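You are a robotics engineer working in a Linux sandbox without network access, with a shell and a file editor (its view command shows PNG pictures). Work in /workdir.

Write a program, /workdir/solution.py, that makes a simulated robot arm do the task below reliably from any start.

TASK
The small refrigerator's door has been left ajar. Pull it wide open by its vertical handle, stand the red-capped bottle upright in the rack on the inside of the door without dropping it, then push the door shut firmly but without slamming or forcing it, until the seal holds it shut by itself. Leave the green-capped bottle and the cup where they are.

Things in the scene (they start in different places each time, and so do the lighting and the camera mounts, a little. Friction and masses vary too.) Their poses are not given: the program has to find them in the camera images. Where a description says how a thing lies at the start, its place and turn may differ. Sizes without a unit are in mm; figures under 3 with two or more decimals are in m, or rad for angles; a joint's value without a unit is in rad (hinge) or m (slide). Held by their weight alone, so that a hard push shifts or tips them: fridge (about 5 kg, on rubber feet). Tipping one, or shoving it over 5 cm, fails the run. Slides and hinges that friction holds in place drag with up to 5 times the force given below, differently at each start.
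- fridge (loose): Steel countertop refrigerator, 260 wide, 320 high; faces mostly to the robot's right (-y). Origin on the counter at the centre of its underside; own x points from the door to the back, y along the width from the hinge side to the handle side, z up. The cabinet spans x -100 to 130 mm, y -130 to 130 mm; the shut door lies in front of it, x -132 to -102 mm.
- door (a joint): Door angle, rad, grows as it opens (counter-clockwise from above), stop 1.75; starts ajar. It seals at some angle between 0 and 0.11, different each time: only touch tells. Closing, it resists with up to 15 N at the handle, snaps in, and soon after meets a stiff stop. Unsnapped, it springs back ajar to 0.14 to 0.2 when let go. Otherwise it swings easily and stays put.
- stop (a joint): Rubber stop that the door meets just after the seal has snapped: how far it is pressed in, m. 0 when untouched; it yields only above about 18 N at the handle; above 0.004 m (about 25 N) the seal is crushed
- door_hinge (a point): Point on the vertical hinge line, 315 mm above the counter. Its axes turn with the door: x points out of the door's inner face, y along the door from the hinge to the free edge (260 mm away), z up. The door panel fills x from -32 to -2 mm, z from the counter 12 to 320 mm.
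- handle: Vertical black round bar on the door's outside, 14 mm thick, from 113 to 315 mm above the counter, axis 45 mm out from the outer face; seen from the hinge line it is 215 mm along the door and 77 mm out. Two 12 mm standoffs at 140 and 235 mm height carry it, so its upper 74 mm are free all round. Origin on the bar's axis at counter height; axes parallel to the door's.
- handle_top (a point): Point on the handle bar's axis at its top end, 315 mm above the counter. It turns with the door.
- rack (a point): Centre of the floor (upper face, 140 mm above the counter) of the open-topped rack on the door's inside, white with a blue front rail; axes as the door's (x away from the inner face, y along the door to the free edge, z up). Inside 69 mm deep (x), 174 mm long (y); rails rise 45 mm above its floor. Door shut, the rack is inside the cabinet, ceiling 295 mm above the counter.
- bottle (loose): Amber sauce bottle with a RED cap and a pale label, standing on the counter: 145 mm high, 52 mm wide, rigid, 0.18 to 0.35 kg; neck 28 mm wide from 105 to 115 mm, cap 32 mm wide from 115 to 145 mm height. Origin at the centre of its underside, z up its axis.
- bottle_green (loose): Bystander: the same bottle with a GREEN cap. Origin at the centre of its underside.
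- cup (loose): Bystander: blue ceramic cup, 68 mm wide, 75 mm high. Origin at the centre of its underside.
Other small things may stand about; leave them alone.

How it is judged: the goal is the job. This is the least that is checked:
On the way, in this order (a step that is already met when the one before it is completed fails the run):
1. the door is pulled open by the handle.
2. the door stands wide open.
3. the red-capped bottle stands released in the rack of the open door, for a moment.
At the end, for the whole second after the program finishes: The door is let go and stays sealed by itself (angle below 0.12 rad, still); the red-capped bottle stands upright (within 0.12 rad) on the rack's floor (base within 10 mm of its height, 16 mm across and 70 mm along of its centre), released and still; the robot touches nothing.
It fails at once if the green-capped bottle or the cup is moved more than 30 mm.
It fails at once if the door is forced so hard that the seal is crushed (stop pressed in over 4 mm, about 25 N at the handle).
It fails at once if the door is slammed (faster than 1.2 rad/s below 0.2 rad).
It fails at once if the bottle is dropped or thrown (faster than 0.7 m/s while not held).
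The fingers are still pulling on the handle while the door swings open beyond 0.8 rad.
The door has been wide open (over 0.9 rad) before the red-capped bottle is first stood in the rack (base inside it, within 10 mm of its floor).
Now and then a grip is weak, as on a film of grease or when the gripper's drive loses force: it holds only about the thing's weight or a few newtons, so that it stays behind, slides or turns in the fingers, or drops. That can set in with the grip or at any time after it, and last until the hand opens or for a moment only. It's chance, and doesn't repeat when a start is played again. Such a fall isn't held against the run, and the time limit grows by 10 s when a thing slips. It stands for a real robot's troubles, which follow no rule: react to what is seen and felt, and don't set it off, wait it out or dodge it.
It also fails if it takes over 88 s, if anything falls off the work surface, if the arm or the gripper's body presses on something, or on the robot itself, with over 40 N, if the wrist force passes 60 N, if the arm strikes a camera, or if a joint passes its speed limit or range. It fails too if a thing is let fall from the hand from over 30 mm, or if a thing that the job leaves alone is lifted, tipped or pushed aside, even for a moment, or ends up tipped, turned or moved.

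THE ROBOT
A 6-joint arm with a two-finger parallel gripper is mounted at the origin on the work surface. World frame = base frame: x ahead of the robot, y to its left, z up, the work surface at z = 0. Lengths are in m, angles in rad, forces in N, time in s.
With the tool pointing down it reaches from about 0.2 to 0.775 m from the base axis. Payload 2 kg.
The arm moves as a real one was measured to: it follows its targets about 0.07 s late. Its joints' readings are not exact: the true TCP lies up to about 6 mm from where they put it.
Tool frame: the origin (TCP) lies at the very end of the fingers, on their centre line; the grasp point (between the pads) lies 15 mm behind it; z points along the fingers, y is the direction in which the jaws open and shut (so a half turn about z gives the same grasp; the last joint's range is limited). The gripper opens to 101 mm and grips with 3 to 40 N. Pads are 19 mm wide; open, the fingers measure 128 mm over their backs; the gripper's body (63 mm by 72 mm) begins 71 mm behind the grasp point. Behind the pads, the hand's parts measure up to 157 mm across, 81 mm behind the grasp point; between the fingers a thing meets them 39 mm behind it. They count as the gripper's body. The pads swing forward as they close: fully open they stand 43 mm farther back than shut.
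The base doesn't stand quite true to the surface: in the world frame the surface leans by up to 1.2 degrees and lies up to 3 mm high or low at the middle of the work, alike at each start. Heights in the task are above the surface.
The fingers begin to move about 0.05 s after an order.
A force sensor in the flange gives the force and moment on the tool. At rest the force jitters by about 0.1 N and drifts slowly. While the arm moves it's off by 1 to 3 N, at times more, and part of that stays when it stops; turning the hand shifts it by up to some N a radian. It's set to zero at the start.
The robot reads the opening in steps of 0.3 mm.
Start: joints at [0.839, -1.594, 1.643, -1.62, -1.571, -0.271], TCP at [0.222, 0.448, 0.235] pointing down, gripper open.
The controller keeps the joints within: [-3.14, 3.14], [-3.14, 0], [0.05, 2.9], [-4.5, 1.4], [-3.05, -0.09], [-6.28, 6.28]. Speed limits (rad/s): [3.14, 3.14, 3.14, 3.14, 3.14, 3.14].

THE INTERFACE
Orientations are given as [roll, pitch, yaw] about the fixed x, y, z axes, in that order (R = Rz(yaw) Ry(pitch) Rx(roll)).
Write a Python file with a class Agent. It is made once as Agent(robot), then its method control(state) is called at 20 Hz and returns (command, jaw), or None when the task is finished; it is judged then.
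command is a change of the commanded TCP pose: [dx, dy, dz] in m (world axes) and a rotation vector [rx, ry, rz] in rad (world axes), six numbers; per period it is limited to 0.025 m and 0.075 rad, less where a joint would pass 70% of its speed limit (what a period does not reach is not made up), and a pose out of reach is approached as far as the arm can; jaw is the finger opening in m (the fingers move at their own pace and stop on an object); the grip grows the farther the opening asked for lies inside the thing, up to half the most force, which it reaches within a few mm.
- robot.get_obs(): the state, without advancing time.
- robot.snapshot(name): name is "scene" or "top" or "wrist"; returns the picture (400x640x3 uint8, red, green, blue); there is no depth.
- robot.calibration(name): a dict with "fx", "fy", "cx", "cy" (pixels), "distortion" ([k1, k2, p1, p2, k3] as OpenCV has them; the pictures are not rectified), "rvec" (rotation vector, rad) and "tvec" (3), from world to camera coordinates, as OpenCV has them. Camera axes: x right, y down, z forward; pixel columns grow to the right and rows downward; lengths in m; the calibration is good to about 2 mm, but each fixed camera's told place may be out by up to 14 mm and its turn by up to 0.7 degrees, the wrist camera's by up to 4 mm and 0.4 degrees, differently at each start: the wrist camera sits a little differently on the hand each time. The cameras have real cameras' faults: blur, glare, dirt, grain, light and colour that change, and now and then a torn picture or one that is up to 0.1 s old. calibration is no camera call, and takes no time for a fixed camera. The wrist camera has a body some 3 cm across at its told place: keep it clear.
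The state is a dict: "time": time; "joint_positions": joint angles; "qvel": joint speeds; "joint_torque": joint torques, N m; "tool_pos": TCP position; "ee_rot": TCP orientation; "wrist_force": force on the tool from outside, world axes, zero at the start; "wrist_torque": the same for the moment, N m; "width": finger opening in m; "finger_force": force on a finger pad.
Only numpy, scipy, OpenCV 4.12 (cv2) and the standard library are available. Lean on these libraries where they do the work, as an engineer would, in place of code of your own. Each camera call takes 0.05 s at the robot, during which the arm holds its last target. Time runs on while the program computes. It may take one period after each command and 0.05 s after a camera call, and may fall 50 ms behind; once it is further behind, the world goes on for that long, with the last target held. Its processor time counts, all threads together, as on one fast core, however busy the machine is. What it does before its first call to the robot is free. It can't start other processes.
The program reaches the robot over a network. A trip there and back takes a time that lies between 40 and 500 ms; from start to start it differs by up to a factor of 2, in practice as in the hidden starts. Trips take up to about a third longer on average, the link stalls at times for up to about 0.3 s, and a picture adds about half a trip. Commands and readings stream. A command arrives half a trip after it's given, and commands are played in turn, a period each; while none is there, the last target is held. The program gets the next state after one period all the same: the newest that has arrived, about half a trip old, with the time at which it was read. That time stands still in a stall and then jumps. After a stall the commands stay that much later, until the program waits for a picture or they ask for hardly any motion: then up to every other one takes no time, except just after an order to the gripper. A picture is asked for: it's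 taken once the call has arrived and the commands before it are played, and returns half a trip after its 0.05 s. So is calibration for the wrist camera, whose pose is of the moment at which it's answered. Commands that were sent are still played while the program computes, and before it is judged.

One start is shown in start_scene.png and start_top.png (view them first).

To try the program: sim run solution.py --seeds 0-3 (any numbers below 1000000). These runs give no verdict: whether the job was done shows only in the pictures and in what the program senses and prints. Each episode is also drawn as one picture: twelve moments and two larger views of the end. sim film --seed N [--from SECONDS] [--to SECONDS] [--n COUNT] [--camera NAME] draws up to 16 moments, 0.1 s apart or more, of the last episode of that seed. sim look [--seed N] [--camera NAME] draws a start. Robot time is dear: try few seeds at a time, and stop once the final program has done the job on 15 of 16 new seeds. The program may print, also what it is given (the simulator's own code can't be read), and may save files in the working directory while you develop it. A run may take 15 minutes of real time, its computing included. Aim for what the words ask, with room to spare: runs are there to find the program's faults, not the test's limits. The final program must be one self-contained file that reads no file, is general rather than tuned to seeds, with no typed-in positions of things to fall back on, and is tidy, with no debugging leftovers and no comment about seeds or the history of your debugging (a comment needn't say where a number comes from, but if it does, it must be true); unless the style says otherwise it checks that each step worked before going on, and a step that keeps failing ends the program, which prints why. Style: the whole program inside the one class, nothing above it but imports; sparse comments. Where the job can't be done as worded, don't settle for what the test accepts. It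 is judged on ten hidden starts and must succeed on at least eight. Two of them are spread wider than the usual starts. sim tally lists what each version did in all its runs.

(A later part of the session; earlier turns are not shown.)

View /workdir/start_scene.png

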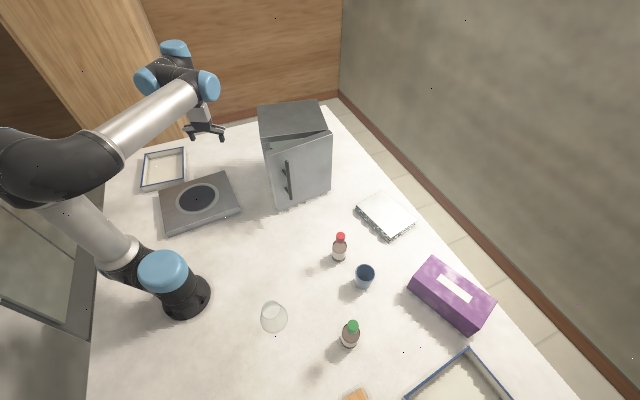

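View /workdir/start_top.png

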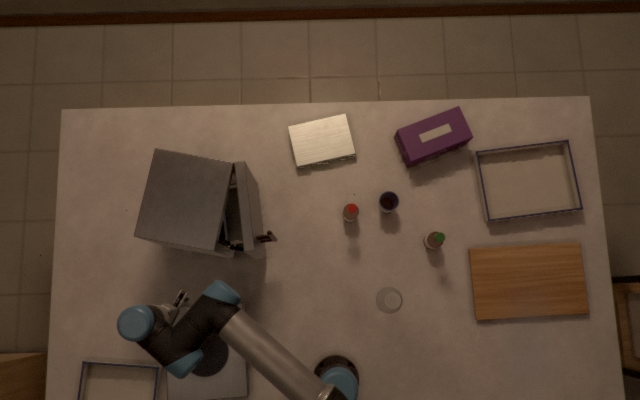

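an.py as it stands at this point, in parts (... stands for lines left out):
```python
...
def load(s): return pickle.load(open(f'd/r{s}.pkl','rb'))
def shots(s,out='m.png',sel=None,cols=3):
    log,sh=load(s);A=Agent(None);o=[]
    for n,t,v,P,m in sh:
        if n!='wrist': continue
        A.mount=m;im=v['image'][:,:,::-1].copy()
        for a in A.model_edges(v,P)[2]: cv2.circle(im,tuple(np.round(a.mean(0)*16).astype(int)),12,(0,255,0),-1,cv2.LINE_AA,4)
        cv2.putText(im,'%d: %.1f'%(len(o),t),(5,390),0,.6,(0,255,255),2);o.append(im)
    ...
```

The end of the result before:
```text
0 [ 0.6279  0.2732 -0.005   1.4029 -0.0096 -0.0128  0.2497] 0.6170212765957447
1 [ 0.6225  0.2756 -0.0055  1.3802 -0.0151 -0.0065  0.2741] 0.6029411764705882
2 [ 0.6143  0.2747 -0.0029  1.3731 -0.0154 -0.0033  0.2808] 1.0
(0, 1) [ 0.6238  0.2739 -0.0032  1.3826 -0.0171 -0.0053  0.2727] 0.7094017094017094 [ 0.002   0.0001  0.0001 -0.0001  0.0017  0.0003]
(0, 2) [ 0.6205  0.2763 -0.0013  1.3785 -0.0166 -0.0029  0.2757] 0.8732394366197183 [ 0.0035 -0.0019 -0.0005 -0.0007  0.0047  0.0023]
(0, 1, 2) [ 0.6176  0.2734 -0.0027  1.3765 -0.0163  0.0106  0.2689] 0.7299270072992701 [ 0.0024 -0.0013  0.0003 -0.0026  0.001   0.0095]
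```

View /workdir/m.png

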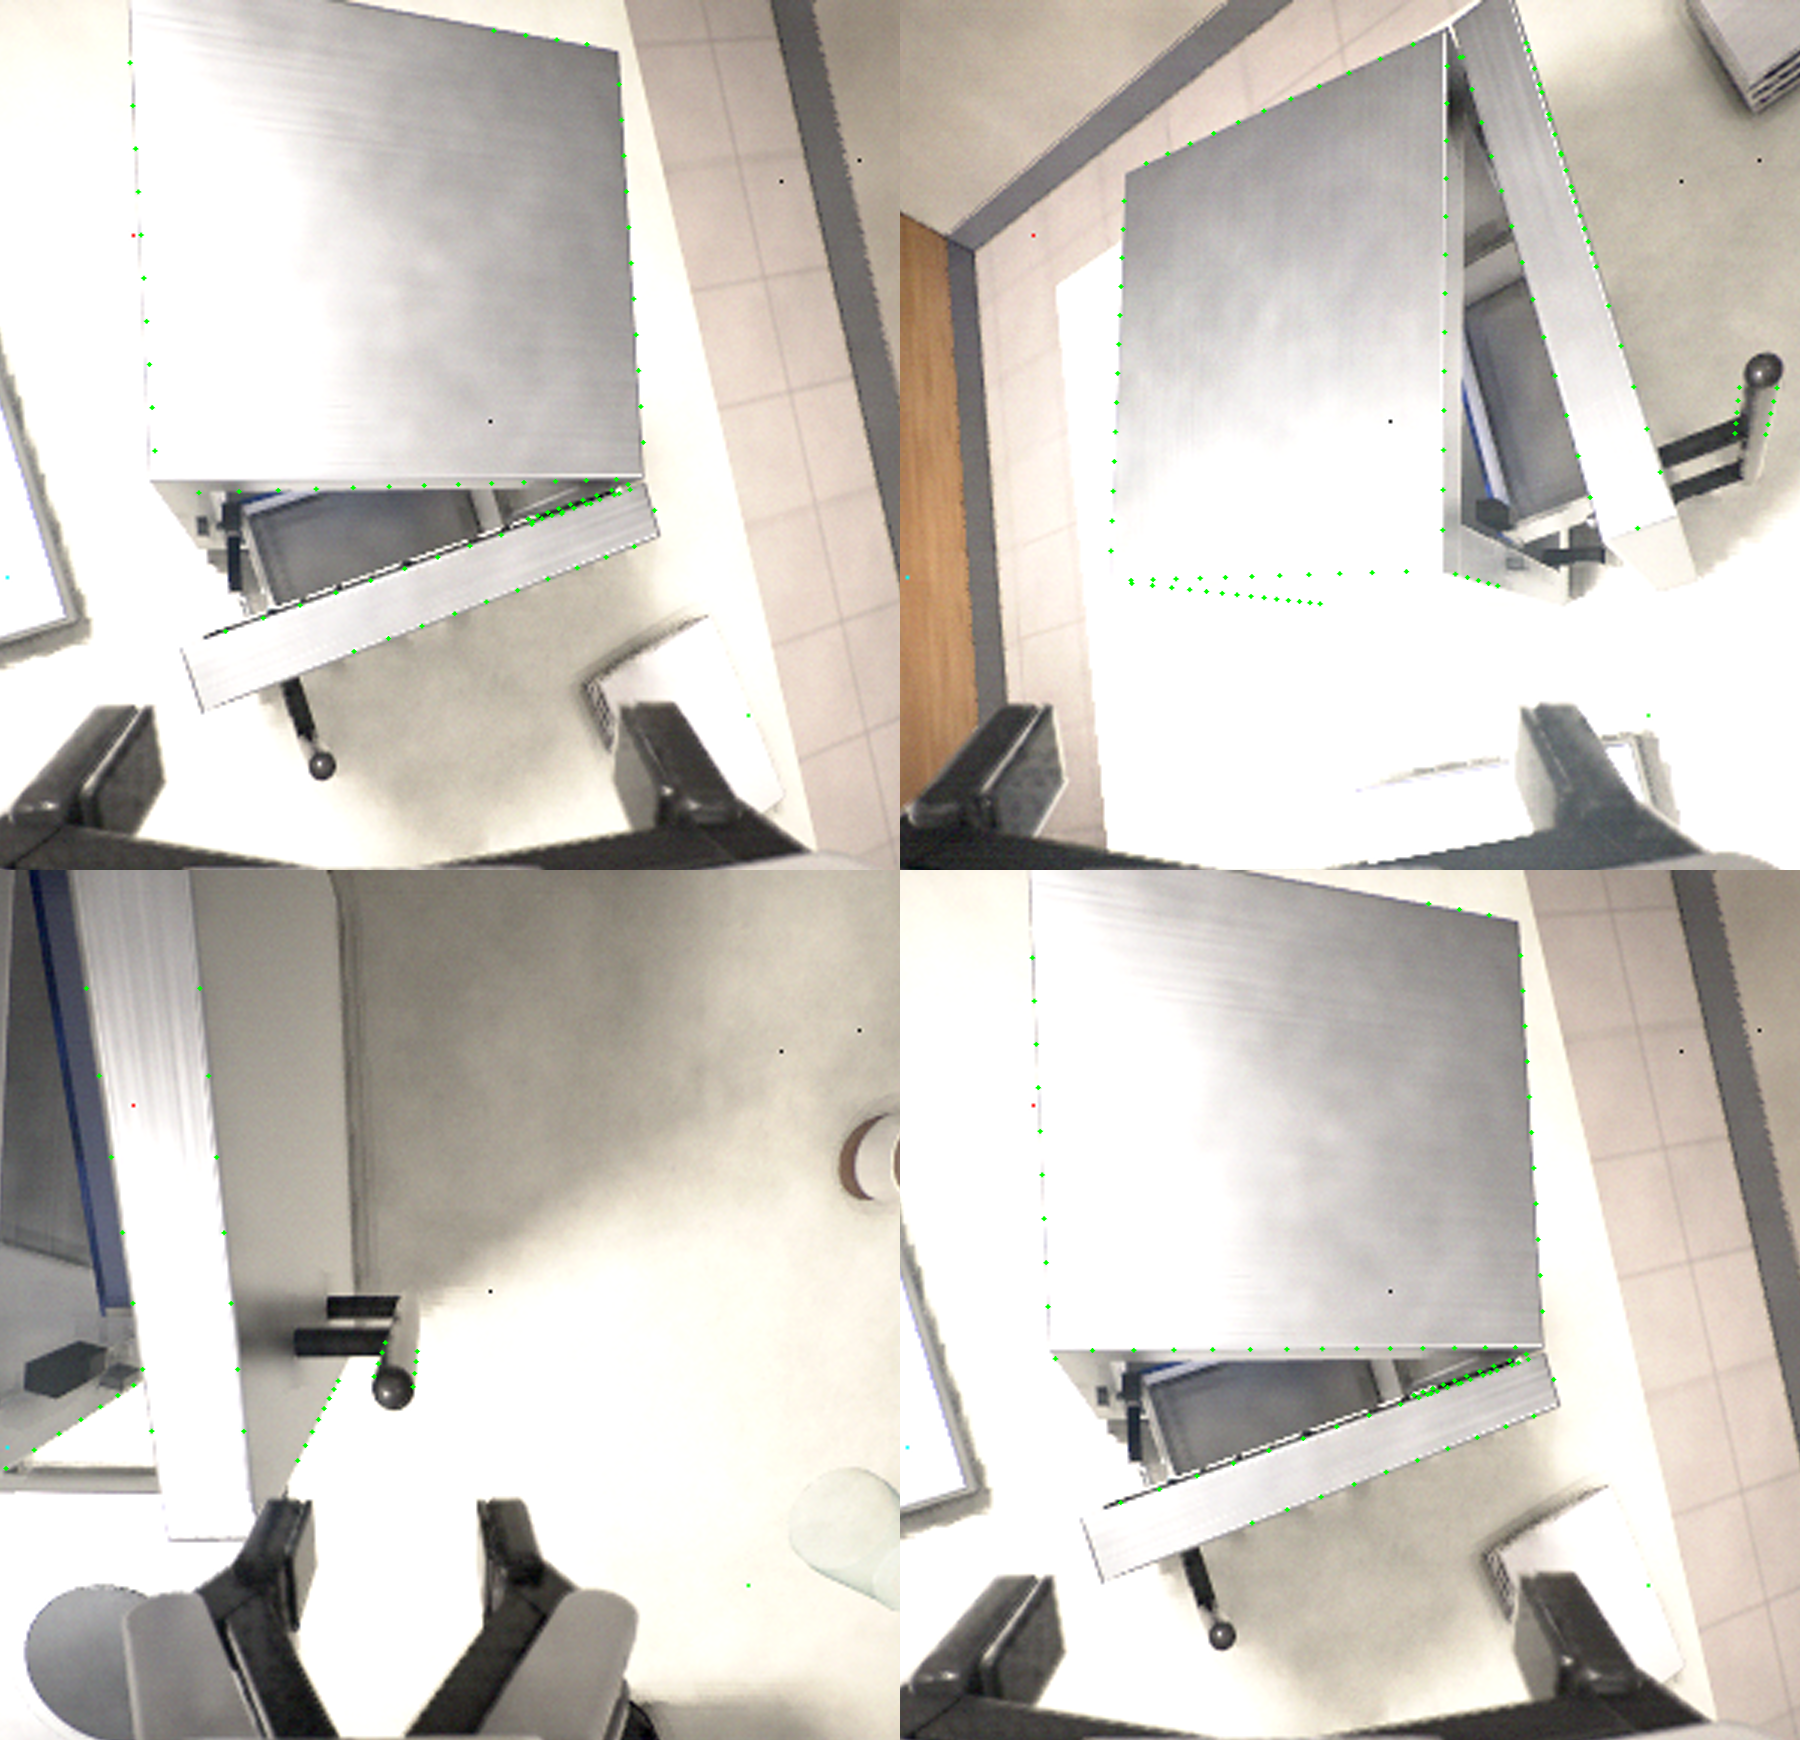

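```bash
cd /workdir; cat > t.py <<'E'
from an import *
np.set_printoptions(precision=4)
log,sh=load(0);A=Agent(None)
W=[x for x in sh if x[0]=='wrist']
z=lambda im,f=4:cv2.resize(im[:,:,::-1],None,fx=f,fy=f,interpolation=cv2.INTER_CUBIC)
cv2.imwrite('m.png',np.hstack([z(W[3][2]['image'][0:240,270:450]),z(W[8][2]['image'][120:360,130:530])]))
E
python3 t.py
```

View /workdir/m.png

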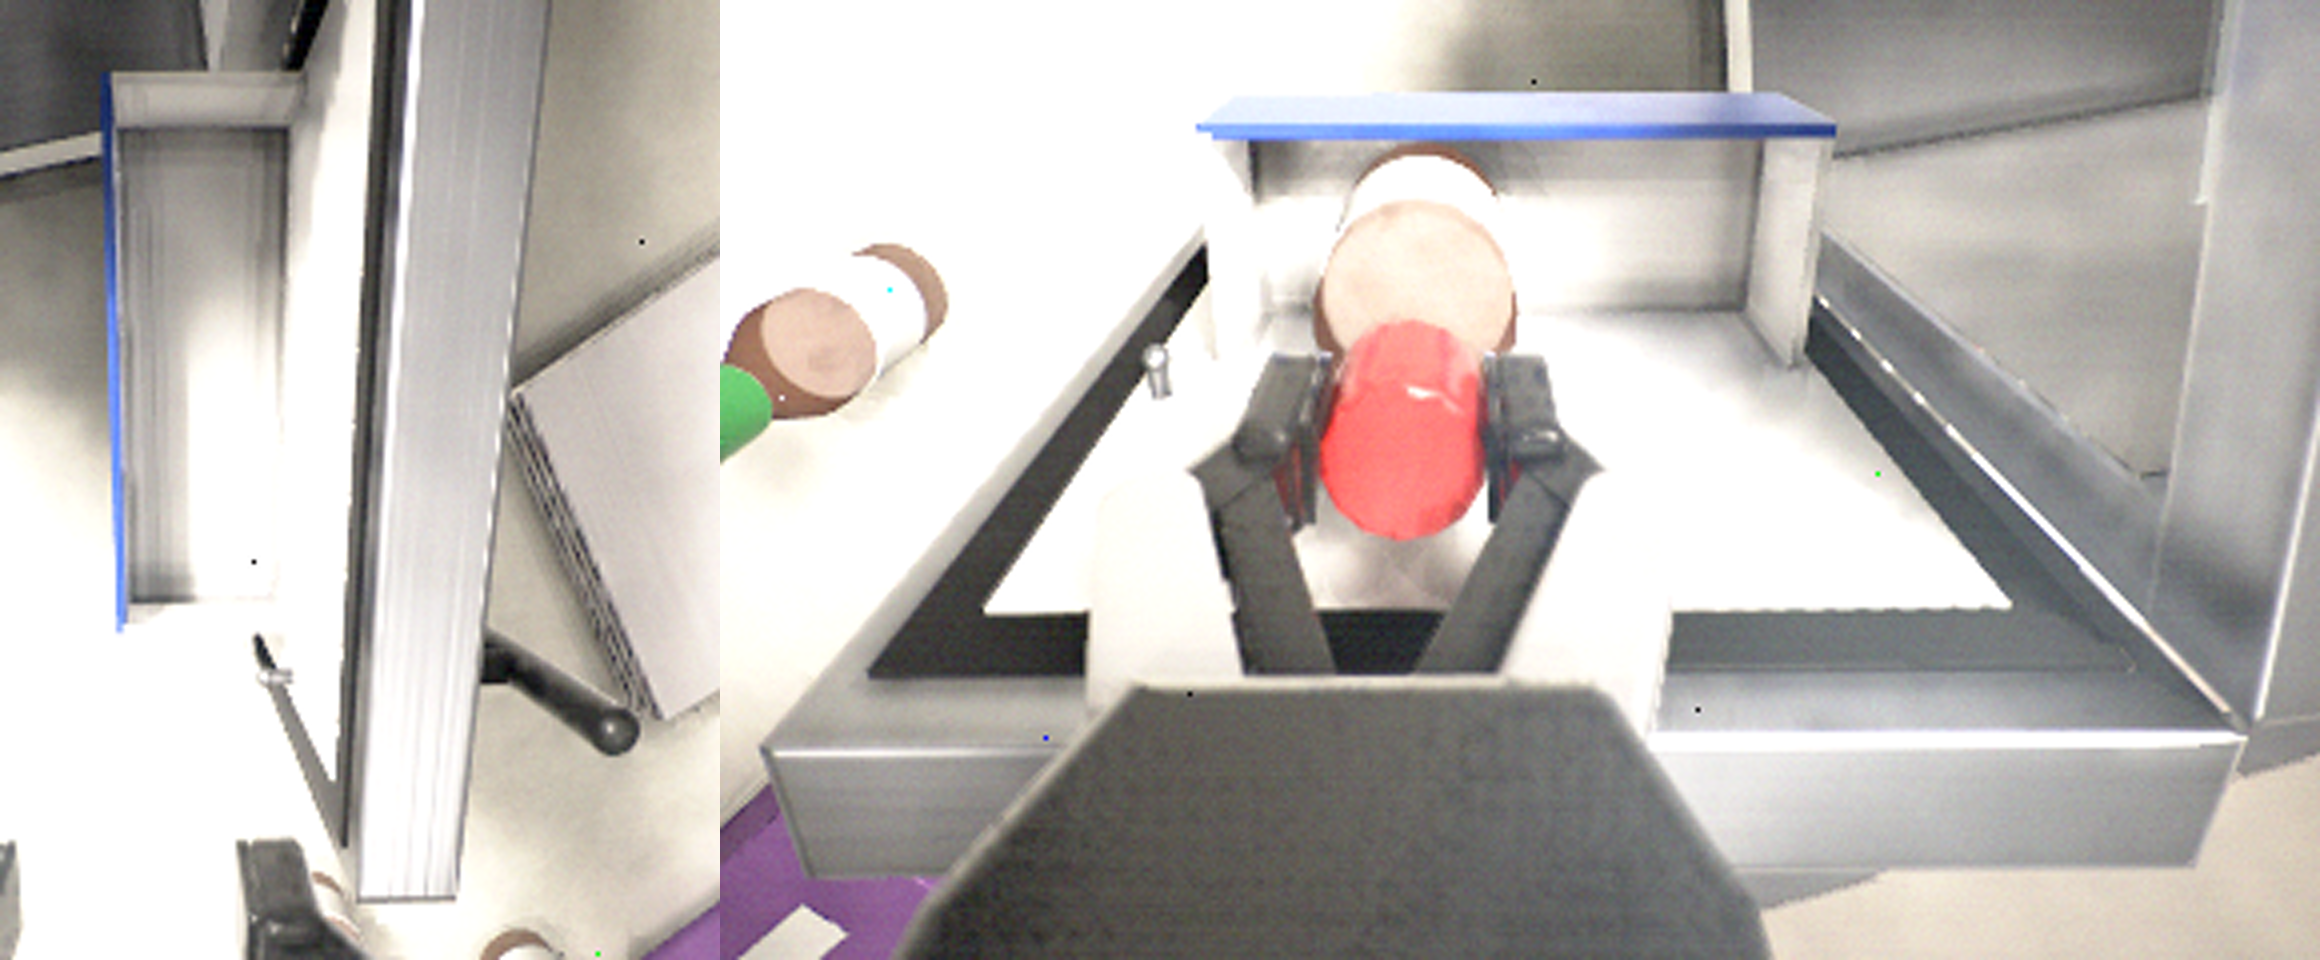

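```bash
cd /workdir; cat > t.py <<'E'
from an import *
np.set_printoptions(precision=4)
log,sh=load(0);A=Agent(None)
W=[x for x in sh if x[0]=='wrist']
A.mount=W[8][4]
for k,org,pts in((3,(270,0),[('rail far',106,73,.185),('rail near',120,631,.185),('floor far',289,128,.14),('floor near',275,600,.14),('door in',358,899,.32),('door out',460,899,.32),('handle',617,731,.308)]),
  (8,(130-180,120),[('rail out',1198,124,.185),('rail out',1835,124,.185),('rail in',1214,138,.185),('rail in',1820,136,.185),('rail bot',1232,96,.136),('floor back',1742,309,.14),('side top back',1790,366,.185),('door in',762,749,.32),('door in',2245,738,.32),('door out',805,875,.32),('door out',2197,865,.32),('captop',1402,465,.297)])):
    A.fridge=W[k+1][3];v=W[k][2]
    for n,u,w,z in pts:
        p=A.at_height(v,(org[0]+(u+.5)/4-.5,org[1]+(w+.5)/4-.5),z);print(k,n,(p-A.fridge[:3])@A.frame(A.fridge,A.fridge[6]))
E
python3 t.py
```

```text
3 rail far [0.0723 0.029  0.185 ]
3 rail near [0.0726 0.2089 0.185 ]
3 floor far [0.0042 0.0334 0.14  ]
3 floor near [0.0039 0.2051 0.14  ]
3 door in [-0.0041  0.2555  0.32  ]
3 door out [-0.034   0.2557  0.32  ]
3 handle [-0.078   0.2116  0.308 ]
8 rail out [0.072  0.2101 0.185 ]
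8 rail out [0.072  0.0306 0.185 ]
8 rail in [0.0683 0.206  0.185 ]
8 rail in [0.0688 0.0344 0.185 ]
8 rail bot [0.0719 0.2122 0.136 ]
8 floor back [0.0026 0.0357 0.14  ]
8 side top back [0.0023 0.034  0.185 ]
8 door in [-0.0041  0.2564  0.32  ]
8 door in [-0.0015  0.002   0.32  ]
8 door out [-0.0322  0.2564  0.32  ]
8 door out [-0.0294  0.0019  0.32  ]
8 captop [0.0348 0.1466 0.297 ]
```

```bash
cd /workdir; python3 - <<'E'
s=open('solution.py').read()
vis=s[s.index('    # ---- cameras'):]
top='''import cv2
import numpy as np
from scipy.ndimage import uniform_filter1d
from scipy.optimize import least_squares
from scipy.spatial.transform import Rotation


class Agent:
    # A fridge pose is: hinge foot x, y, z, yaw, lean about x and y, door angle.
    # Its parts are given from the hinge foot, in the cabinet's or the door's axes.
    CABINET = np.array([[0, 0, 0], [.23, .26, .32]])
    DOOR = np.array([[-.032, 0, .012], [-.002, .26, .32]])
    HANDLE = np.array([-.077, .215, 0])
    RAIL = np.array([[.0705, .03, .136], [.0735, .21, .185]])
    SEAT = np.array([.036, .13, .14])
    PUSH = np.array([-.0415, .24, .3])
    LOOSE = np.array([.02, .02, .01, .05, .012, .012, .05])
    TIGHT = np.array([.004, .004, .002, .006, .002, .002, .03])
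    GRIP_HEIGHT = .113
    OVER_FRIDGE = .35
    DT = .05

    class Failure(Exception):
        pass

    def __init__(self, robot):
        cv2.setNumThreads(1)
        self.robot = robot
        self.mount = np.zeros(6)
        self.jaw = .101
        self.steps = self.job()

    def control(self, state):
        self.state = state
        try:
            return next(self.steps, None)
        except self.Failure as why:
            self.report(f"gave up: {why}")
            return None

    def report(self, text):
        print(f"{self.state['time']:5.1f} s  {text}")

    def job(self):
        self.rot, self.pos = self.tool()
        self.survey()
        yield from self.move((self.pos * [1, 1, 0] + [0, 0, self.OVER_FRIDGE], self.rot), speed=.4)
        yield from self.insist(self.measure_fridge, "the fridge cannot be made out")
        yield from self.insist(self.open_door, "the door does not open")
        yield from self.insist(self.stow_bottle, "the bottle does not get into the rack", tries=4)
        self.push_limit = 16.
        yield from self.insist(self.shut_door, "the door does not seal")
        self.report("done")

    def insist(self, step, complaint, tries=3):
        for _ in range(tries):
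            if (yield from step()):
                return
        raise self.Failure(complaint)

    # ---- finding the fridge

    def survey(self):
        self.cal = {name: self.robot.calibration(name) for name in ("top", "scene", "wrist")}
        self.cal_tool = self.tool()
        top, scene = self.look("top"), self.look("scene")
        self.fridge = self.search_fridge(top, (.6, .25), .28, .004, np.pi / 2 + np.arange(-.8, .81, .035), (.1, .8))
        self.bottle = self.triangulate_cap(top, scene, "red")
        self.green = self.triangulate_cap(top, scene, "green")
        if self.bottle is None:
            raise self.Failure("no red cap in sight")
        print(self.fridge, self.bottle, self.green)

    def overview(self, heading):
        yield from self.aim(self.on_cabinet((.03, .2, .68)), self.on_cabinet((.05, .13, .32)),
                            self.frame(self.fridge) @ heading)
        return self.look("wrist")

    def find_fridge(self, view, half, doors):
        yaws = self.fridge[3] + np.arange(-.15, .151, .015)
        pose = self.search_fridge(view, self.fridge[:2], half, .003, yaws, doors, self.fridge[2])
        pose[4:6] = self.fridge[4:6]
        return self.fit_fridge([view], pose, self.LOOSE)

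    def measure_fridge(self):
        """Two views a quarter turn apart give the fridge's pose and the wrist camera's true place."""
        first = yield from self.overview((1, 0, 0))
        self.fridge, support = self.find_fridge(first, .06, (.1, .8))
        print(self.fridge, support)
        second = yield from self.overview((0, -1, 0))
        self.fridge, support = self.fit_fridge([first, second], self.fridge, self.LOOSE, [.003] * 3 + [.005] * 3,
                                               reaches=(7, 5, 3, 2))
        self.report(f"fridge at {self.fridge[:2].round(3)}, door at {self.fridge[6]:.2f} rad, edge support {support:.2f}")
        print(self.fridge, self.mount)
        if support < .45:
            self.mount = np.zeros(6)
        return support >= .45

    def track_door(self):
        """Update the fridge's pose from the wrist camera; the door is searched for if it is not where expected."""
        for _ in range(3):
            view = self.look("wrist")
            pose, support = self.fit_fridge([view], self.fridge, self.TIGHT)
            if support < .55:
                angles = np.arange(.05, 1.8, .015)
                scores = self.outline_score(view, self.fridge[:2], .006, .003, self.fridge[2] + .32, self.DOOR,
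                                            self.fridge[3] + angles)
                guess = np.r_[self.fridge[:6], angles[scores.max((1, 2)).argmax()]]
                pose, support = max((pose, support), self.fit_fridge([view], guess, 2 * self.TIGHT), key=lambda fit: fit[1])
            print("track", pose, support)
            if support > .4:
                self.fridge = pose
                return view, True
        return view, False

    def inspect_door(self):
        yield from self.move(self.at_door([-.04, .16, .37]))
        yield from self.settle()
        view, seen = self.track_door()
        if not seen:
            self.fridge, support = self.find_fridge((yield from self.overview((1, 0, 0))), .04, (0, 1.75))
            if support < .4:
                raise self.Failure("lost sight of the door")
        return view

    # ---- opening

    def open_door(self):
        self.jaw = .044
        grip, yaw = self.HANDLE + [0, 0, .283], -np.pi / 2
        yield from self.move(self.at_door(grip + [0, .025, .06], yaw))
        yield from self.settle()
        self.track_door()
        yield from self.move(self.at_door(grip + [0, 0, .055], yaw))
        yield from self.settle()
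        blocked = self.force_above(12)
        clear = yield from self.unless(blocked, self.move(self.at_door(grip, yaw), speed=.08), self.settle())
        if clear:
            yield from self.set_jaw(.0127)
            print("grip", self.state["width"], self.state["finger_force"])
            if self.state["finger_force"] > 1:
                strained = self.force_above(22)
                yield from self.unless(lambda: strained() or self.state["finger_force"] < .1,
                                       self.swing(grip, yaw, self.choose_opening(), .5))
                yield from self.wait_for_arm(.004)
            yield from self.set_jaw(.044)
        yield from self.move(self.at_door(grip + [0, 0, .055], yaw))
        yield from self.inspect_door()
        self.report(f"door at {self.fridge[6]:.2f} rad")
        return self.fridge[6] > 1.05

    def choose_opening(self):
        def cost(angle):
            room = np.linalg.norm((self.on_door([-.017, .26, 0], angle) - self.bottle)[:2])
            stretch = self.stretch(self.on_door(self.HANDLE + [0, 0, .34], angle), self.downward(0))
            return abs(angle - 1.4) + 20 * max(0, .12 - room) + 100 * max(0, stretch)
        return min(np.arange(1.14, 1.63, .02), key=cost)

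    def swing(self, point, yaw, goal, speed):
        for angle in self.profile([self.fridge[6], goal], [abs(goal - self.fridge[6]) / speed], .8):
            self.fridge[6] = angle[0]
            yield self.command(*self.at_door(point, yaw))

    # ---- the bottle

    def stow_bottle(self):
        if not (yield from self.grasp_bottle()):
            return False
        held = yield from self.unless(lambda: self.state["width"] < .024, self.carry_bottle())
        if not held:
            self.report("the bottle slipped out")
        yield from self.set_jaw(.056)
        yield from self.move((self.pos * [1, 1, 0] + [0, 0, self.OVER_FRIDGE], self.rot))
        view = yield from self.inspect_door()
        caps = self.find_caps(view, "red", self.on_door(self.SEAT), .07, self.SEAT[2])
        if caps:
            offset = self.in_door(caps[0][1]) - self.SEAT
            self.report(f"bottle in the rack, {1000 * offset[0]:.0f} mm across from its middle")
            print(caps, offset)
            return abs(offset[0]) < .016
        self.bottle = self.triangulate_cap(self.look("top"), self.look("scene"), "red")
        return False

    def choose_grip_yaw(self):
        door = np.array([self.on_door(p) for p in ([-.002, .26, 0], [-.032, .26, 0], [.07, .21, 0], self.HANDLE)])
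        preferred = self.fridge[3] + self.fridge[6]

        def cost(yaw):
            rot = self.downward(yaw)
            near = np.abs((door - self.bottle) @ rot)[:, :2]
            room = np.linalg.norm(np.maximum(near - [.04, .07], 0), axis=1).min()
            room = min(room, np.linalg.norm((door - self.bottle - .081 * rot[:, 0])[:, :2], axis=1).min() - .04)
            if self.green is not None:
                near = np.abs((self.green - self.bottle) @ rot)[:2]
                room = min(room, np.linalg.norm(np.maximum(near - [.018, .055], 0)))
            return abs(yaw - preferred) + 100 * max(0, .05 - room)
        return min(preferred + np.arange(-1.6, 2.1, .1), key=cost)

    def grasp_bottle(self):
        self.jaw = .06
        for height, back, radius in ((self.OVER_FRIDGE, .04, .08), (.175, 0, .025)):
            rot = self.frame(self.fridge, -self.fridge[3]) @ self.downward(self.choose_grip_yaw())
            up = -rot[:, 2]
            yield from self.move(self.reachable(self.bottle + height * up - back * rot[:, 0], rot))
            yield from self.settle()
            caps = self.find_caps(self.look("wrist"), "red", self.bottle, radius)
            print(caps)
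            if not caps:
                return False
            self.bottle = caps[0][1]
        blocked = self.force_above(8)
        descent = self.move((self.bottle + .165 * up, rot), (self.bottle + self.GRIP_HEIGHT * up, rot), speed=.08)
        if (yield from self.unless(blocked, descent, self.settle())):
            yield from self.set_jaw(.015)
            if .026 < self.state["width"] < .036:
                return True
        yield from self.set_jaw(.06)
        yield from self.move((self.pos + (self.OVER_FRIDGE - self.pos[2]) * up, rot))
        return False

    def carry_bottle(self):
        seat = self.SEAT + [0, 0, self.GRIP_HEIGHT]
        gripped = self.cap_height(self.look("wrist"))
        lifted = self.pos - .225 * self.rot[:, 2]
        path = [(lifted, self.rot)]
        here = self.in_door(lifted)
        if here[0] < .07:
            path.append((self.on_door([.08, min(here[1], .36), here[2]]), self.rot))
        yield from self.move(*path, self.at_door(seat + [.01, 0, .08]), accel=.7)
        yield from self.settle()
        view = self.look("wrist")
        pose, support = self.fit_fridge([view], self.fridge, self.TIGHT / 2, reaches=(5, 3, 2))
        if support > .5:
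            self.fridge = pose
        slid = np.clip(gripped - self.cap_height(view), 0, .03)
        print("hover", pose, support, slid)
        seat[2] += slid
        for shift in (0, -.006, .005):
            spot = seat + [shift, 0, 0]
            yield from self.move(self.at_door(spot + [0, 0, .058]))
            blocked = self.force_above(7)
            if (yield from self.unless(blocked, self.move(self.at_door(spot + [0, 0, .01]), speed=.06), self.settle())):
                yield from self.touch_down(.02 + slid)
            yield from self.move(self.tool()[::-1])
            print("touch", self.in_door(self.pos) - spot)
            if self.in_door(self.pos)[2] < spot[2] + .03:
                return

    def cap_height(self, view):
        """Height of the held cap's middle above the fingertips, taking it to lie on the tool's axis."""
        rot, pos = view["tool"]
        u, v = self.project(view, pos - .014 * rot[:, 2]).astype(int)
        patch = self.purity(view, "red")[v - 60:v + 45, u - 30:u + 31]
        rows, cols = np.nonzero(patch > .6 * np.percentile(patch, 88))
        eye, direction = self.ray(view, (cols.mean() + u - 30, rows.mean() + v - 60)) if len(rows) else self.ray(view, (u, v))
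        return -(eye - pos + direction * ((pos - eye) @ rot[:, 0]) / (direction @ rot[:, 0])) @ rot[:, 2]

    def touch_down(self, depth):
        yield from self.hold(2)
        rest, start, down = self.state["wrist_force"], self.pos, self.rot[:, 2]
        while (self.pos - start) @ down < depth and (rest - self.state["wrist_force"]) @ down < 4:
            lead = (self.pos - self.state["tool_pos"]) @ down
            yield self.command(self.pos + np.clip(.0018 - lead, 0, .01 * self.DT) * down, self.rot)

    # ---- shutting

    def shut_door(self):
        self.jaw = 0.
        yield from self.move(self.at_door(self.PUSH + [-.012, 0, .048]))
        yield from self.settle()
        yield from self.unless(self.force_above(12), self.move(self.at_door(self.PUSH + [-.012, 0, 0]), speed=.1))
        self.fridge[6] += .05
        if self.fridge[6] > .3:
            yield from self.unless(self.force_above(25), self.swing(self.PUSH, 0, .23, .5))
        yield from self.wait_for_arm(.002)
        snapped = yield from self.press_seal()
        yield from self.move((self.pos - .015 * self.rot[:, 0], self.rot), speed=.08)
        yield from self.move((self.pos - .06 * self.rot[:, 2], self.rot))
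        view = yield from self.overview((1, 0, 0))
        pose, support = self.find_fridge(view, .03, (-.02, .5))
        self.report(f"snap {'felt' if snapped else 'not felt'}, door at {pose[6]:.3f} rad, edge support {support:.2f}")
        print(pose)
        if support < .45:
            return snapped
        self.fridge = pose
        self.push_limit = 18.
        return pose[6] < (.13 if snapped else .12)

    def press_seal(self):
        """Push until the force has risen, fallen with the snap, and risen again on the stop."""
        yield from self.hold(4)
        inward, rest = self.rot[:, 0], self.state["wrist_force"]
        forces, peak, valley, loaded_at = [0., 0.], 0., None, None
        while self.fridge[6] > -.06:
            forces.append((rest - self.state["wrist_force"]) @ inward)
            force, travel = np.median(forces[-3:]), self.state["tool_pos"] @ inward
            peak = max(peak, force)
            if valley is not None:
                valley = min(valley, force)
                if force > valley + 4:
                    break
            elif peak - force > max(3, .4 * peak):
                valley = force
            if loaded_at is None and force > 6:
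                loaded_at = travel
            if force > self.push_limit or (loaded_at is not None and valley is None and travel > loaded_at + .012):
                break
            lead, speed = (.006, .015) if self.fridge[6] > .165 else (.0025, .007)
            self.fridge[6] -= np.clip(lead - (self.pos @ inward - travel), 0, speed * self.DT) / self.PUSH[1]
            yield self.command(self.on_door(self.PUSH), self.rot)
        print("seal", peak, valley, force, self.fridge[6])
        return valley is not None

    # ---- motion

    def tool(self):
        return Rotation.from_euler("xyz", self.state["ee_rot"]).as_matrix(), np.array(self.state["tool_pos"])

    @staticmethod
    def downward(yaw):
        return Rotation.from_euler("xyz", [np.pi, 0, yaw]).as_matrix()

    def on_cabinet(self, point):
        return self.on_door(point, 0.)

    def on_door(self, point, angle=None):
        return self.fridge[:3] + self.frame(self.fridge, self.fridge[6] if angle is None else angle) @ point

    def in_door(self, point):
        return (point - self.fridge[:3]) @ self.frame(self.fridge, self.fridge[6])

    def at_door(self, point, yaw=0.):
        return self.reachable(self.on_door(point), self.frame(self.fridge, self.fridge[6]) @ self.downward(yaw))

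    @staticmethod
    def stretch(pos, rot):
        """How far the wrist would lie beyond the arm's comfortable reach."""
        wrist = pos - .333 * rot[:, 2]
        radius = np.sqrt(max(wrist[:2] @ wrist[:2] - .133 ** 2, 0))
        outward = rot[:2, 2] @ wrist[:2] / np.hypot(*wrist[:2])
        lean = np.arctan2(outward, -rot[2, 2])
        return np.hypot(radius - .1 * np.cos(lean), wrist[2] - .1 * np.sin(lean) - .1625) - .795

    def reachable(self, pos, rot):
        while self.stretch(pos, rot) > .01 and np.hypot(*pos[:2]) > .3:
            pos = pos * [.998, .998, 1]
        return pos, rot

    def command(self, pos, rot):
        step = np.r_[pos - self.pos, Rotation.from_matrix(rot @ self.rot.T).as_rotvec()]
        self.pos, self.rot = pos, rot
        return step, self.jaw

    def hold(self, periods):
        for _ in range(periods):
            yield np.zeros(6), self.jaw

    def profile(self, knots, durations, blend):
        """One sample per period along straight legs, with starts, stops and corners rounded over blend seconds."""
        size = 2 * int(blend / self.DT / 2) + 1
        times = np.r_[0, np.cumsum(np.maximum(durations, self.DT))]
        t = self.DT * np.arange(1 - size // 2, np.ceil(times[-1] / self.DT) + size // 2 + 1)
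        legs = np.transpose([np.interp(t, times, column) for column in np.reshape(knots, (len(knots), -1)).T])
        return uniform_filter1d(legs, size, axis=0, mode="nearest")

    def move(self, *poses, speed=.3, accel=.9):
        origin = self.rot
        knots = np.array([np.r_[pos, Rotation.from_matrix(rot @ origin.T).as_rotvec()]
                          for pos, rot in ((self.pos, origin), *poses)])
        lengths, angles = np.linalg.norm(np.diff(knots, axis=0).reshape(-1, 2, 3), axis=2).T
        lengths = np.maximum(lengths, angles * speed / 1.25)
        speed = min(speed, np.sqrt(lengths.sum() * accel) + 1e-4)
        for knot in self.profile(knots, lengths / speed, speed / accel):
            yield self.command(knot[:3], cv2.Rodrigues(knot[3:])[0] @ origin)

    def wait_for_arm(self, tolerance):
        """Wait until the arm is at rest; tell whether that is at the commanded place."""
        still_since = None
        for _ in range(100):
            yield from self.hold(1)
            if np.abs(self.state["qvel"]).max() > .02:
                still_since = None
            elif np.linalg.norm(self.state["tool_pos"] - self.pos) < tolerance:
                return True
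            elif still_since is None:
                still_since = self.state["time"]
            elif self.state["time"] - still_since > 1:
                break
        return False

    def settle(self):
        """Come to rest in free space, making up any motion that the controller has cut short."""
        if not (yield from self.wait_for_arm(.001)):
            print("short", self.state["tool_pos"] - self.pos)
            goal = self.pos, self.rot
            self.rot, self.pos = self.tool()
            yield from self.move(goal, speed=.1)
            yield from self.wait_for_arm(.001)

    def set_jaw(self, opening):
        closing, self.jaw = opening < self.state["width"], opening
        widths = {}
        for _ in range(60):
            yield from self.hold(1)
            widths[self.state["time"]] = width = self.state["width"]
            there = abs(width - opening) < .002 or (closing and self.state["finger_force"] > 1)
            if there and len(widths) > 2 and np.ptp(list(widths.values())[-3:]) < .0005:
                return

    def force_above(self, limit):
        rest = self.state["wrist_force"]
        return lambda: np.linalg.norm(self.state["wrist_force"] - rest) > limit

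    @staticmethod
    def unless(trouble, *motions):
        """Run the motions in turn; break off and return False as soon as there is trouble."""
        for motion in motions:
            for order in motion:
                yield order
                if trouble():
                    print("trouble")
                    return False
        return True

    def aim(self, eye, target, heading):
        """Put the wrist camera at eye, with the fingers parallel to its line of sight to target."""
        z = (target - eye) / np.linalg.norm(target - eye)
        y = np.cross(z, heading) / np.linalg.norm(np.cross(z, heading))
        rot = np.c_[np.cross(y, z), y, z]
        offset = self.camera_pose(self.cal["wrist"], self.cal_tool)[1]
        yield from self.move(self.reachable(eye - rot @ offset, rot), speed=.35)
        yield from self.settle()

'''
def rep(a,b):
    global vis
    assert a in vis,a
    vis=vis.replace(a,b)
a=vis.index('    def look(');b=vis.index('    def camera(self')
vis=vis[:a]+'''    @staticmethod
    def camera_pose(cal, tool=None):
        rot = cv2.Rodrigues(np.asarray(cal["rvec"], float))[0].T
        pos = -rot @ cal["tvec"]
        return (rot, pos) if tool is None else (tool[0].T @ rot, tool[0].T @ (pos - tool[1]))

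    def look(self, name):
        image, cal = self.robot.snapshot(name), self.cal[name]
        self.state = self.robot.get_obs()
        on_hand = name == "wrist"
        rot, pos = self.camera_pose(cal, self.cal_tool if on_hand else None)
        return dict(image=image, rot=rot, pos=pos, tool=self.tool() if on_hand else None,
                    tone=np.log(cv2.GaussianBlur(image.astype(np.float32), (0, 0), .6).mean(2) + 20),
                    free=self.hand_mask(image.shape[:2]) if on_hand else np.ones(image.shape[:2], np.uint8),
                    K=np.array([[cal["fx"], 0, cal["cx"]], [0, cal["fy"], cal["cy"]], [0, 0, 1]]),
                    dist=np.asarray(cal["distortion"], float))

    def hand_mask(self, shape):
        """1 where the wrist camera sees past the hand and what it holds."""
        w = self.state["width"]
        tips, gap, links = 195 + 2600 * w * w, max(0, 800 * w - 20), 76 + 330 * w + 9000 * w * w
        half = np.array([(max(links, 150), 400), (links, 330), (links, tips + 20 + 2500 * w * w),
                         (45 + 700 * w, tips), (gap, tips), (gap, 262)])
        free = np.ones(shape, np.uint8)
        cv2.fillPoly(free, [np.int32(np.r_[half, half[::-1] * [-1, 1]] + [294, 0])], 0)
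        if self.state["finger_force"] > 1:
            free[140:270, 260:345] = 0
        return free

'''+vis[b:]
a=vis.index('    def make_view');b=vis.index('    @staticmethod\n    def sample')
vis=vis[:a]+vis[b:]
a=vis.index('        lines = []');b=vis.index('        ends, flags = [], []')
vis=vis[:a]+'''        lines = []
        for box, on_door in ((self.CABINET, False), (self.DOOR, True), (self.RAIL, True)):
            local_eye = (eye - pose[:3]) @ self.frame(pose, pose[6] * on_door)
            (x0, y0, z0), (x1, y1, z1) = box + [[.0004, .0004, 0], [-.0004, -.0004, -.0004]]
            ring = [(x0, y0), (x1, y0), (x1, y1), (x0, y1)]
            faces_eye = [local_eye[1] < y0, local_eye[0] > x1, local_eye[1] > y1, local_eye[0] < x0]
            for k in range(4):
                a, b = ring[k], ring[(k + 1) % 4]
                if box is self.RAIL:
                    height = z0 if faces_eye[k] else z1
                    lines += [((*a, height), (*b, height), True)] * (k % 2)
                    continue
                # A top edge with its face in sight is faint, and the ceiling and the gasket run close beside it.
                if not faces_eye[k] or k != (1 if on_door else 3):
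                    lines.append(((*a, z1), (*b, z1), on_door))
                elif not on_door:
                    lines.append(((x0, y0 + .025, .295), (x0, y1 - .025, .295), False))
                if faces_eye[k] != faces_eye[k - 1]:
                    lines.append(((*a, z0 + .03), (*a, z1), on_door))
        knob = self.HANDLE + [0, 0, .308]
        sight = (eye - pose[:3]) @ self.frame(pose, pose[6]) - knob
        side = .007 * np.array([-sight[1], sight[0], 0]) / np.hypot(*sight[:2])
        lines += [(knob + sign * side - [0, 0, .185], knob + sign * side, True) for sign in (1, -1)]
        crown = np.cross(sight / np.linalg.norm(sight), side)
        for a in np.linspace(0, np.pi, 7):
            point, tangent = knob + np.cos(a) * side + np.sin(a) * crown, np.cos(a) * crown - np.sin(a) * side
            lines.append((point - .5 * tangent, point + .5 * tangent, True))
'''+vis[b:]
rep("pixels[:, 1], axis=1) > 3)","pixels[:, 1], axis=1) > 1.2)")
rep('''    def find_caps(self, view, colour, near=None, radius=None, floor=0.):
        """Upright bottles with a cap of this colour, best first: (score, base position)."""
''','''    @staticmethod
    def purity(view, colour):
''')
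rep('''        purity = excess / (r + g + b + 30)
''','''        return excess / (r + g + b + 30)

    def find_caps(self, view, colour, near=None, radius=None, floor=0.):
        """Upright bottles with a cap of this colour, best first: (score, base position)."""
        purity = self.purity(view, colour)
''')
open('solution.py','w').write(top+vis)
E
sed -i 's/for n,t,v,P,m in sh:/for k,(n,t,v,P,m) in enumerate(sh):/; s/        A.mount=m;/        nx=[l for l in log if l[0]["time"]>t];P=nx[0][4] if nx else log[-1][4];m=sh[min(k+1,len(sh)-1)][4]\n        A.mount=m;/' an.py
./dev.sh 1 3; python3 an.py "shots(3),phases(3)"
```

View /workdir/m.png

```text
seed 1: ran (41.14 s, 0.4 s of it while the program computed)
  peaks (forces smoothed over 0.04 s; joint_speed as a share of its limit): {'wrist_N': 19.71, 'joint_speed': 0.52}
  printed:
    [0.612  0.274  0.     1.6108 0.     0.     0.315 ] [ 0.554 -0.073 -0.   ] [ 0.4268 -0.3195  0.    ]
    [ 0.6164  0.2504 -0.0067  1.6197 -0.0052  0.0047  0.3282] 0.967741935483871
      4.7 s  fridge at [0.62  0.252], door at 0.33 rad, edge support 0.99
    [ 0.6197  0.252  -0.0055  1.6196 -0.0085  0.0036  0.3263] [ 0.0019  0.0021  0.0001 -0.0023  0.0011  0.0001]
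    track [ 0.6146  0.2529 -0.0055  1.6278 -0.0102  0.0032  0.3212] 0.9166666666666666
    grip 0.013398 10.295049995183945
    track [ 0.6173  0.2515 -0.0046  1.6303 -0.0102  0.0031  1.5945] 0.6538461538461539
     14.5 s  door at 1.59 rad
    [(np.float64(0.37456233294009905), array([ 0.5569, -0.0838, -0.001 ]), np.float64(0.9420654911838791))]
    [(np.float64(0.3080328114472103), array([ 0.5573, -0.0829, -0.001 ]), np.float64(0.913503971756399))]
    hover [ 0.6176  0.2524 -0.0034  1.6314 -0.0103  0.0033  1.5953] 0.8181818181818182 0.0
    touch [-0.      0.     -0.0014]
    track [ 0.6187  0.2506 -0.0031  1.6367 -0.0108  0.0015  1.5841] 0.7101449275362319
     25.7 s  bottle in the rack, 0 mm across from its middle
    [(np.float64(0.41312949518917336), array([0.5929, 0.1202, 0.1384]), np.float64(0.9782345828295043))] [ 0.0004 -0.0006 -0.    ]
    seal 8.525595651535076 0.5779476766217843 4.962436489367081 0.002499999999998778
     39.7 s  snap felt, door at 0.020 rad, edge support 0.95
    [ 0.6187  0.2533 -0.0065  1.6356 -0.0114  0.0111  0.0196]
     39.7 s  done
seed 1 drawn, picture: /workdir/pics/film_11_1.png
seed 3: ran (41.01 s, 0.43 s of it while the program computed)
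  peaks (forces smoothed over 0.04 s; joint_speed as a share of its limit): {'wrist_N': 12.98, 'joint_speed': 0.47}
  printed:
    [0.588  0.322  0.     1.5058 0.     0.     0.245 ] [ 0.5313 -0.2936  0.    ] [ 0.5982 -0.2295  0.    ]
    [ 0.5949  0.3295 -0.0075  1.523  -0.0139 -0.0159  0.2766] 0.6607142857142857
      4.8 s  fridge at [0.598 0.33 ], door at 0.28 rad, edge support 0.67
    [ 0.5978  0.33   -0.0055  1.5241 -0.0131 -0.0236  0.2753] [-0.0002  0.0003  0.0002 -0.0018  0.0007  0.0001]
    track [ 0.5896  0.3325 -0.0039  1.5264 -0.0143 -0.0234  0.2706] 0.7916666666666666
    grip 0.013398 10.667136311531067
    track [ 0.5961  0.3316 -0.0017  1.5282 -0.0148 -0.0223  1.3802] 0.6461538461538462
     14.6 s  door at 1.38 rad
    [(np.float64(0.39170583600408254), array([ 0.5307, -0.2891,  0.006 ]), np.float64(0.9356435643564357))]
    [(np.float64(0.3588956285433335), array([ 0.5289, -0.2879,  0.006 ]), np.float64(0.9081718618365627))]
    hover [ 0.5953  0.3335 -0.0019  1.5311 -0.0146 -0.0225  1.3904] 0.75 0.0
    touch [-0.      0.      0.0018]
    track [ 0.5959  0.3313 -0.0007  1.5326 -0.0145 -0.0215  1.3745] 0.6231884057971014
     27.9 s  bottle in the rack, -3 mm across from its middle
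    [(np.float64(0.3600554046879824), array([0.531 , 0.2166, 0.1396]), np.float64(0.9648058252427184))] [-0.003 -0.002 -0.   ]
    seal 7.254053235359392 0.5423301554463907 5.945275686617668 0.06107081300612223
     39.6 s  snap felt, door at 0.021 rad, edge support 0.64
    [ 0.5991  0.3302 -0.0063  1.5736 -0.0126 -0.0046  0.0206]
     39.6 s  done
seed 3 drawn, picture: /workdir/pics/film_12_3.png
0.0 move; 1.2 insist/measure_fridge/overview/aim/move; 2.4 insist/measure_fridge/overview/aim/settle/wait_for_arm/hold; 2.6 insist/measure_fridge/overview/aim/move; 4.4 insist/measure_fridge/overview/aim/settle/wait_for_arm/hold; 4.7 insist/open_door/move; 6.0 insist/open_door/settle/wait_for_arm/hold; 6.2 insist/open_door/move; 6.7 insist/open_door/settle/wait_for_arm/hold; 6.9 insist/open_door/unless; 7.8 insist/open_door/set_jaw/hold; 8.3 insist/open_door/unless; 11.4 insist/open_door/wait_for_arm/hold; 11.6 insist/open_door/set_jaw/hold; 12.1 insist/open_door/move; 12.6 insist/open_door/inspect_door/move; 14.2 insist/open_door/inspect_door/settle/wait_for_arm/hold; 14.4 insist/stow_bottle/grasp_bottle/move; 16.4 insist/stow_bottle/grasp_bottle/settle/wait_for_arm/hold; 16.8 insist/stow_bottle/grasp_bottle/move; 17.9 insist/stow_bottle/grasp_bottle/settle/wait_for_arm/hold; 18.1 insist/stow_bottle/grasp_bottle/unless; 19.3 insist/stow_bottle/grasp_bottle/set_jaw/hold; 19.8 insist/stow_bottle/unless; 25.7 insist/stow_bottle/set_jaw/hold; 26.2 insist/stow_bottle/move; 26.9 insist/stow_bottle/inspect_door/move; 27.5 insist/stow_bottle/inspect_door/settle/wait_for_arm/hold; 27.7 insist/shut_door/move; 28.5 insist/shut_door/settle/wait_for_arm/hold; 28.7 insist/shut_door/unless; 32.5 insist/shut_door/wait_for_arm/hold; 32.7 insist/shut_door/press_seal/hold; 32.9 insist/shut_door/press_seal; 37.6 insist/shut_door/move; 38.3 insist/shut_door/overview/aim/move; 39.1 insist/shut_door/overview/aim/settle/wait_for_arm/hold; 39.4 ;
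```

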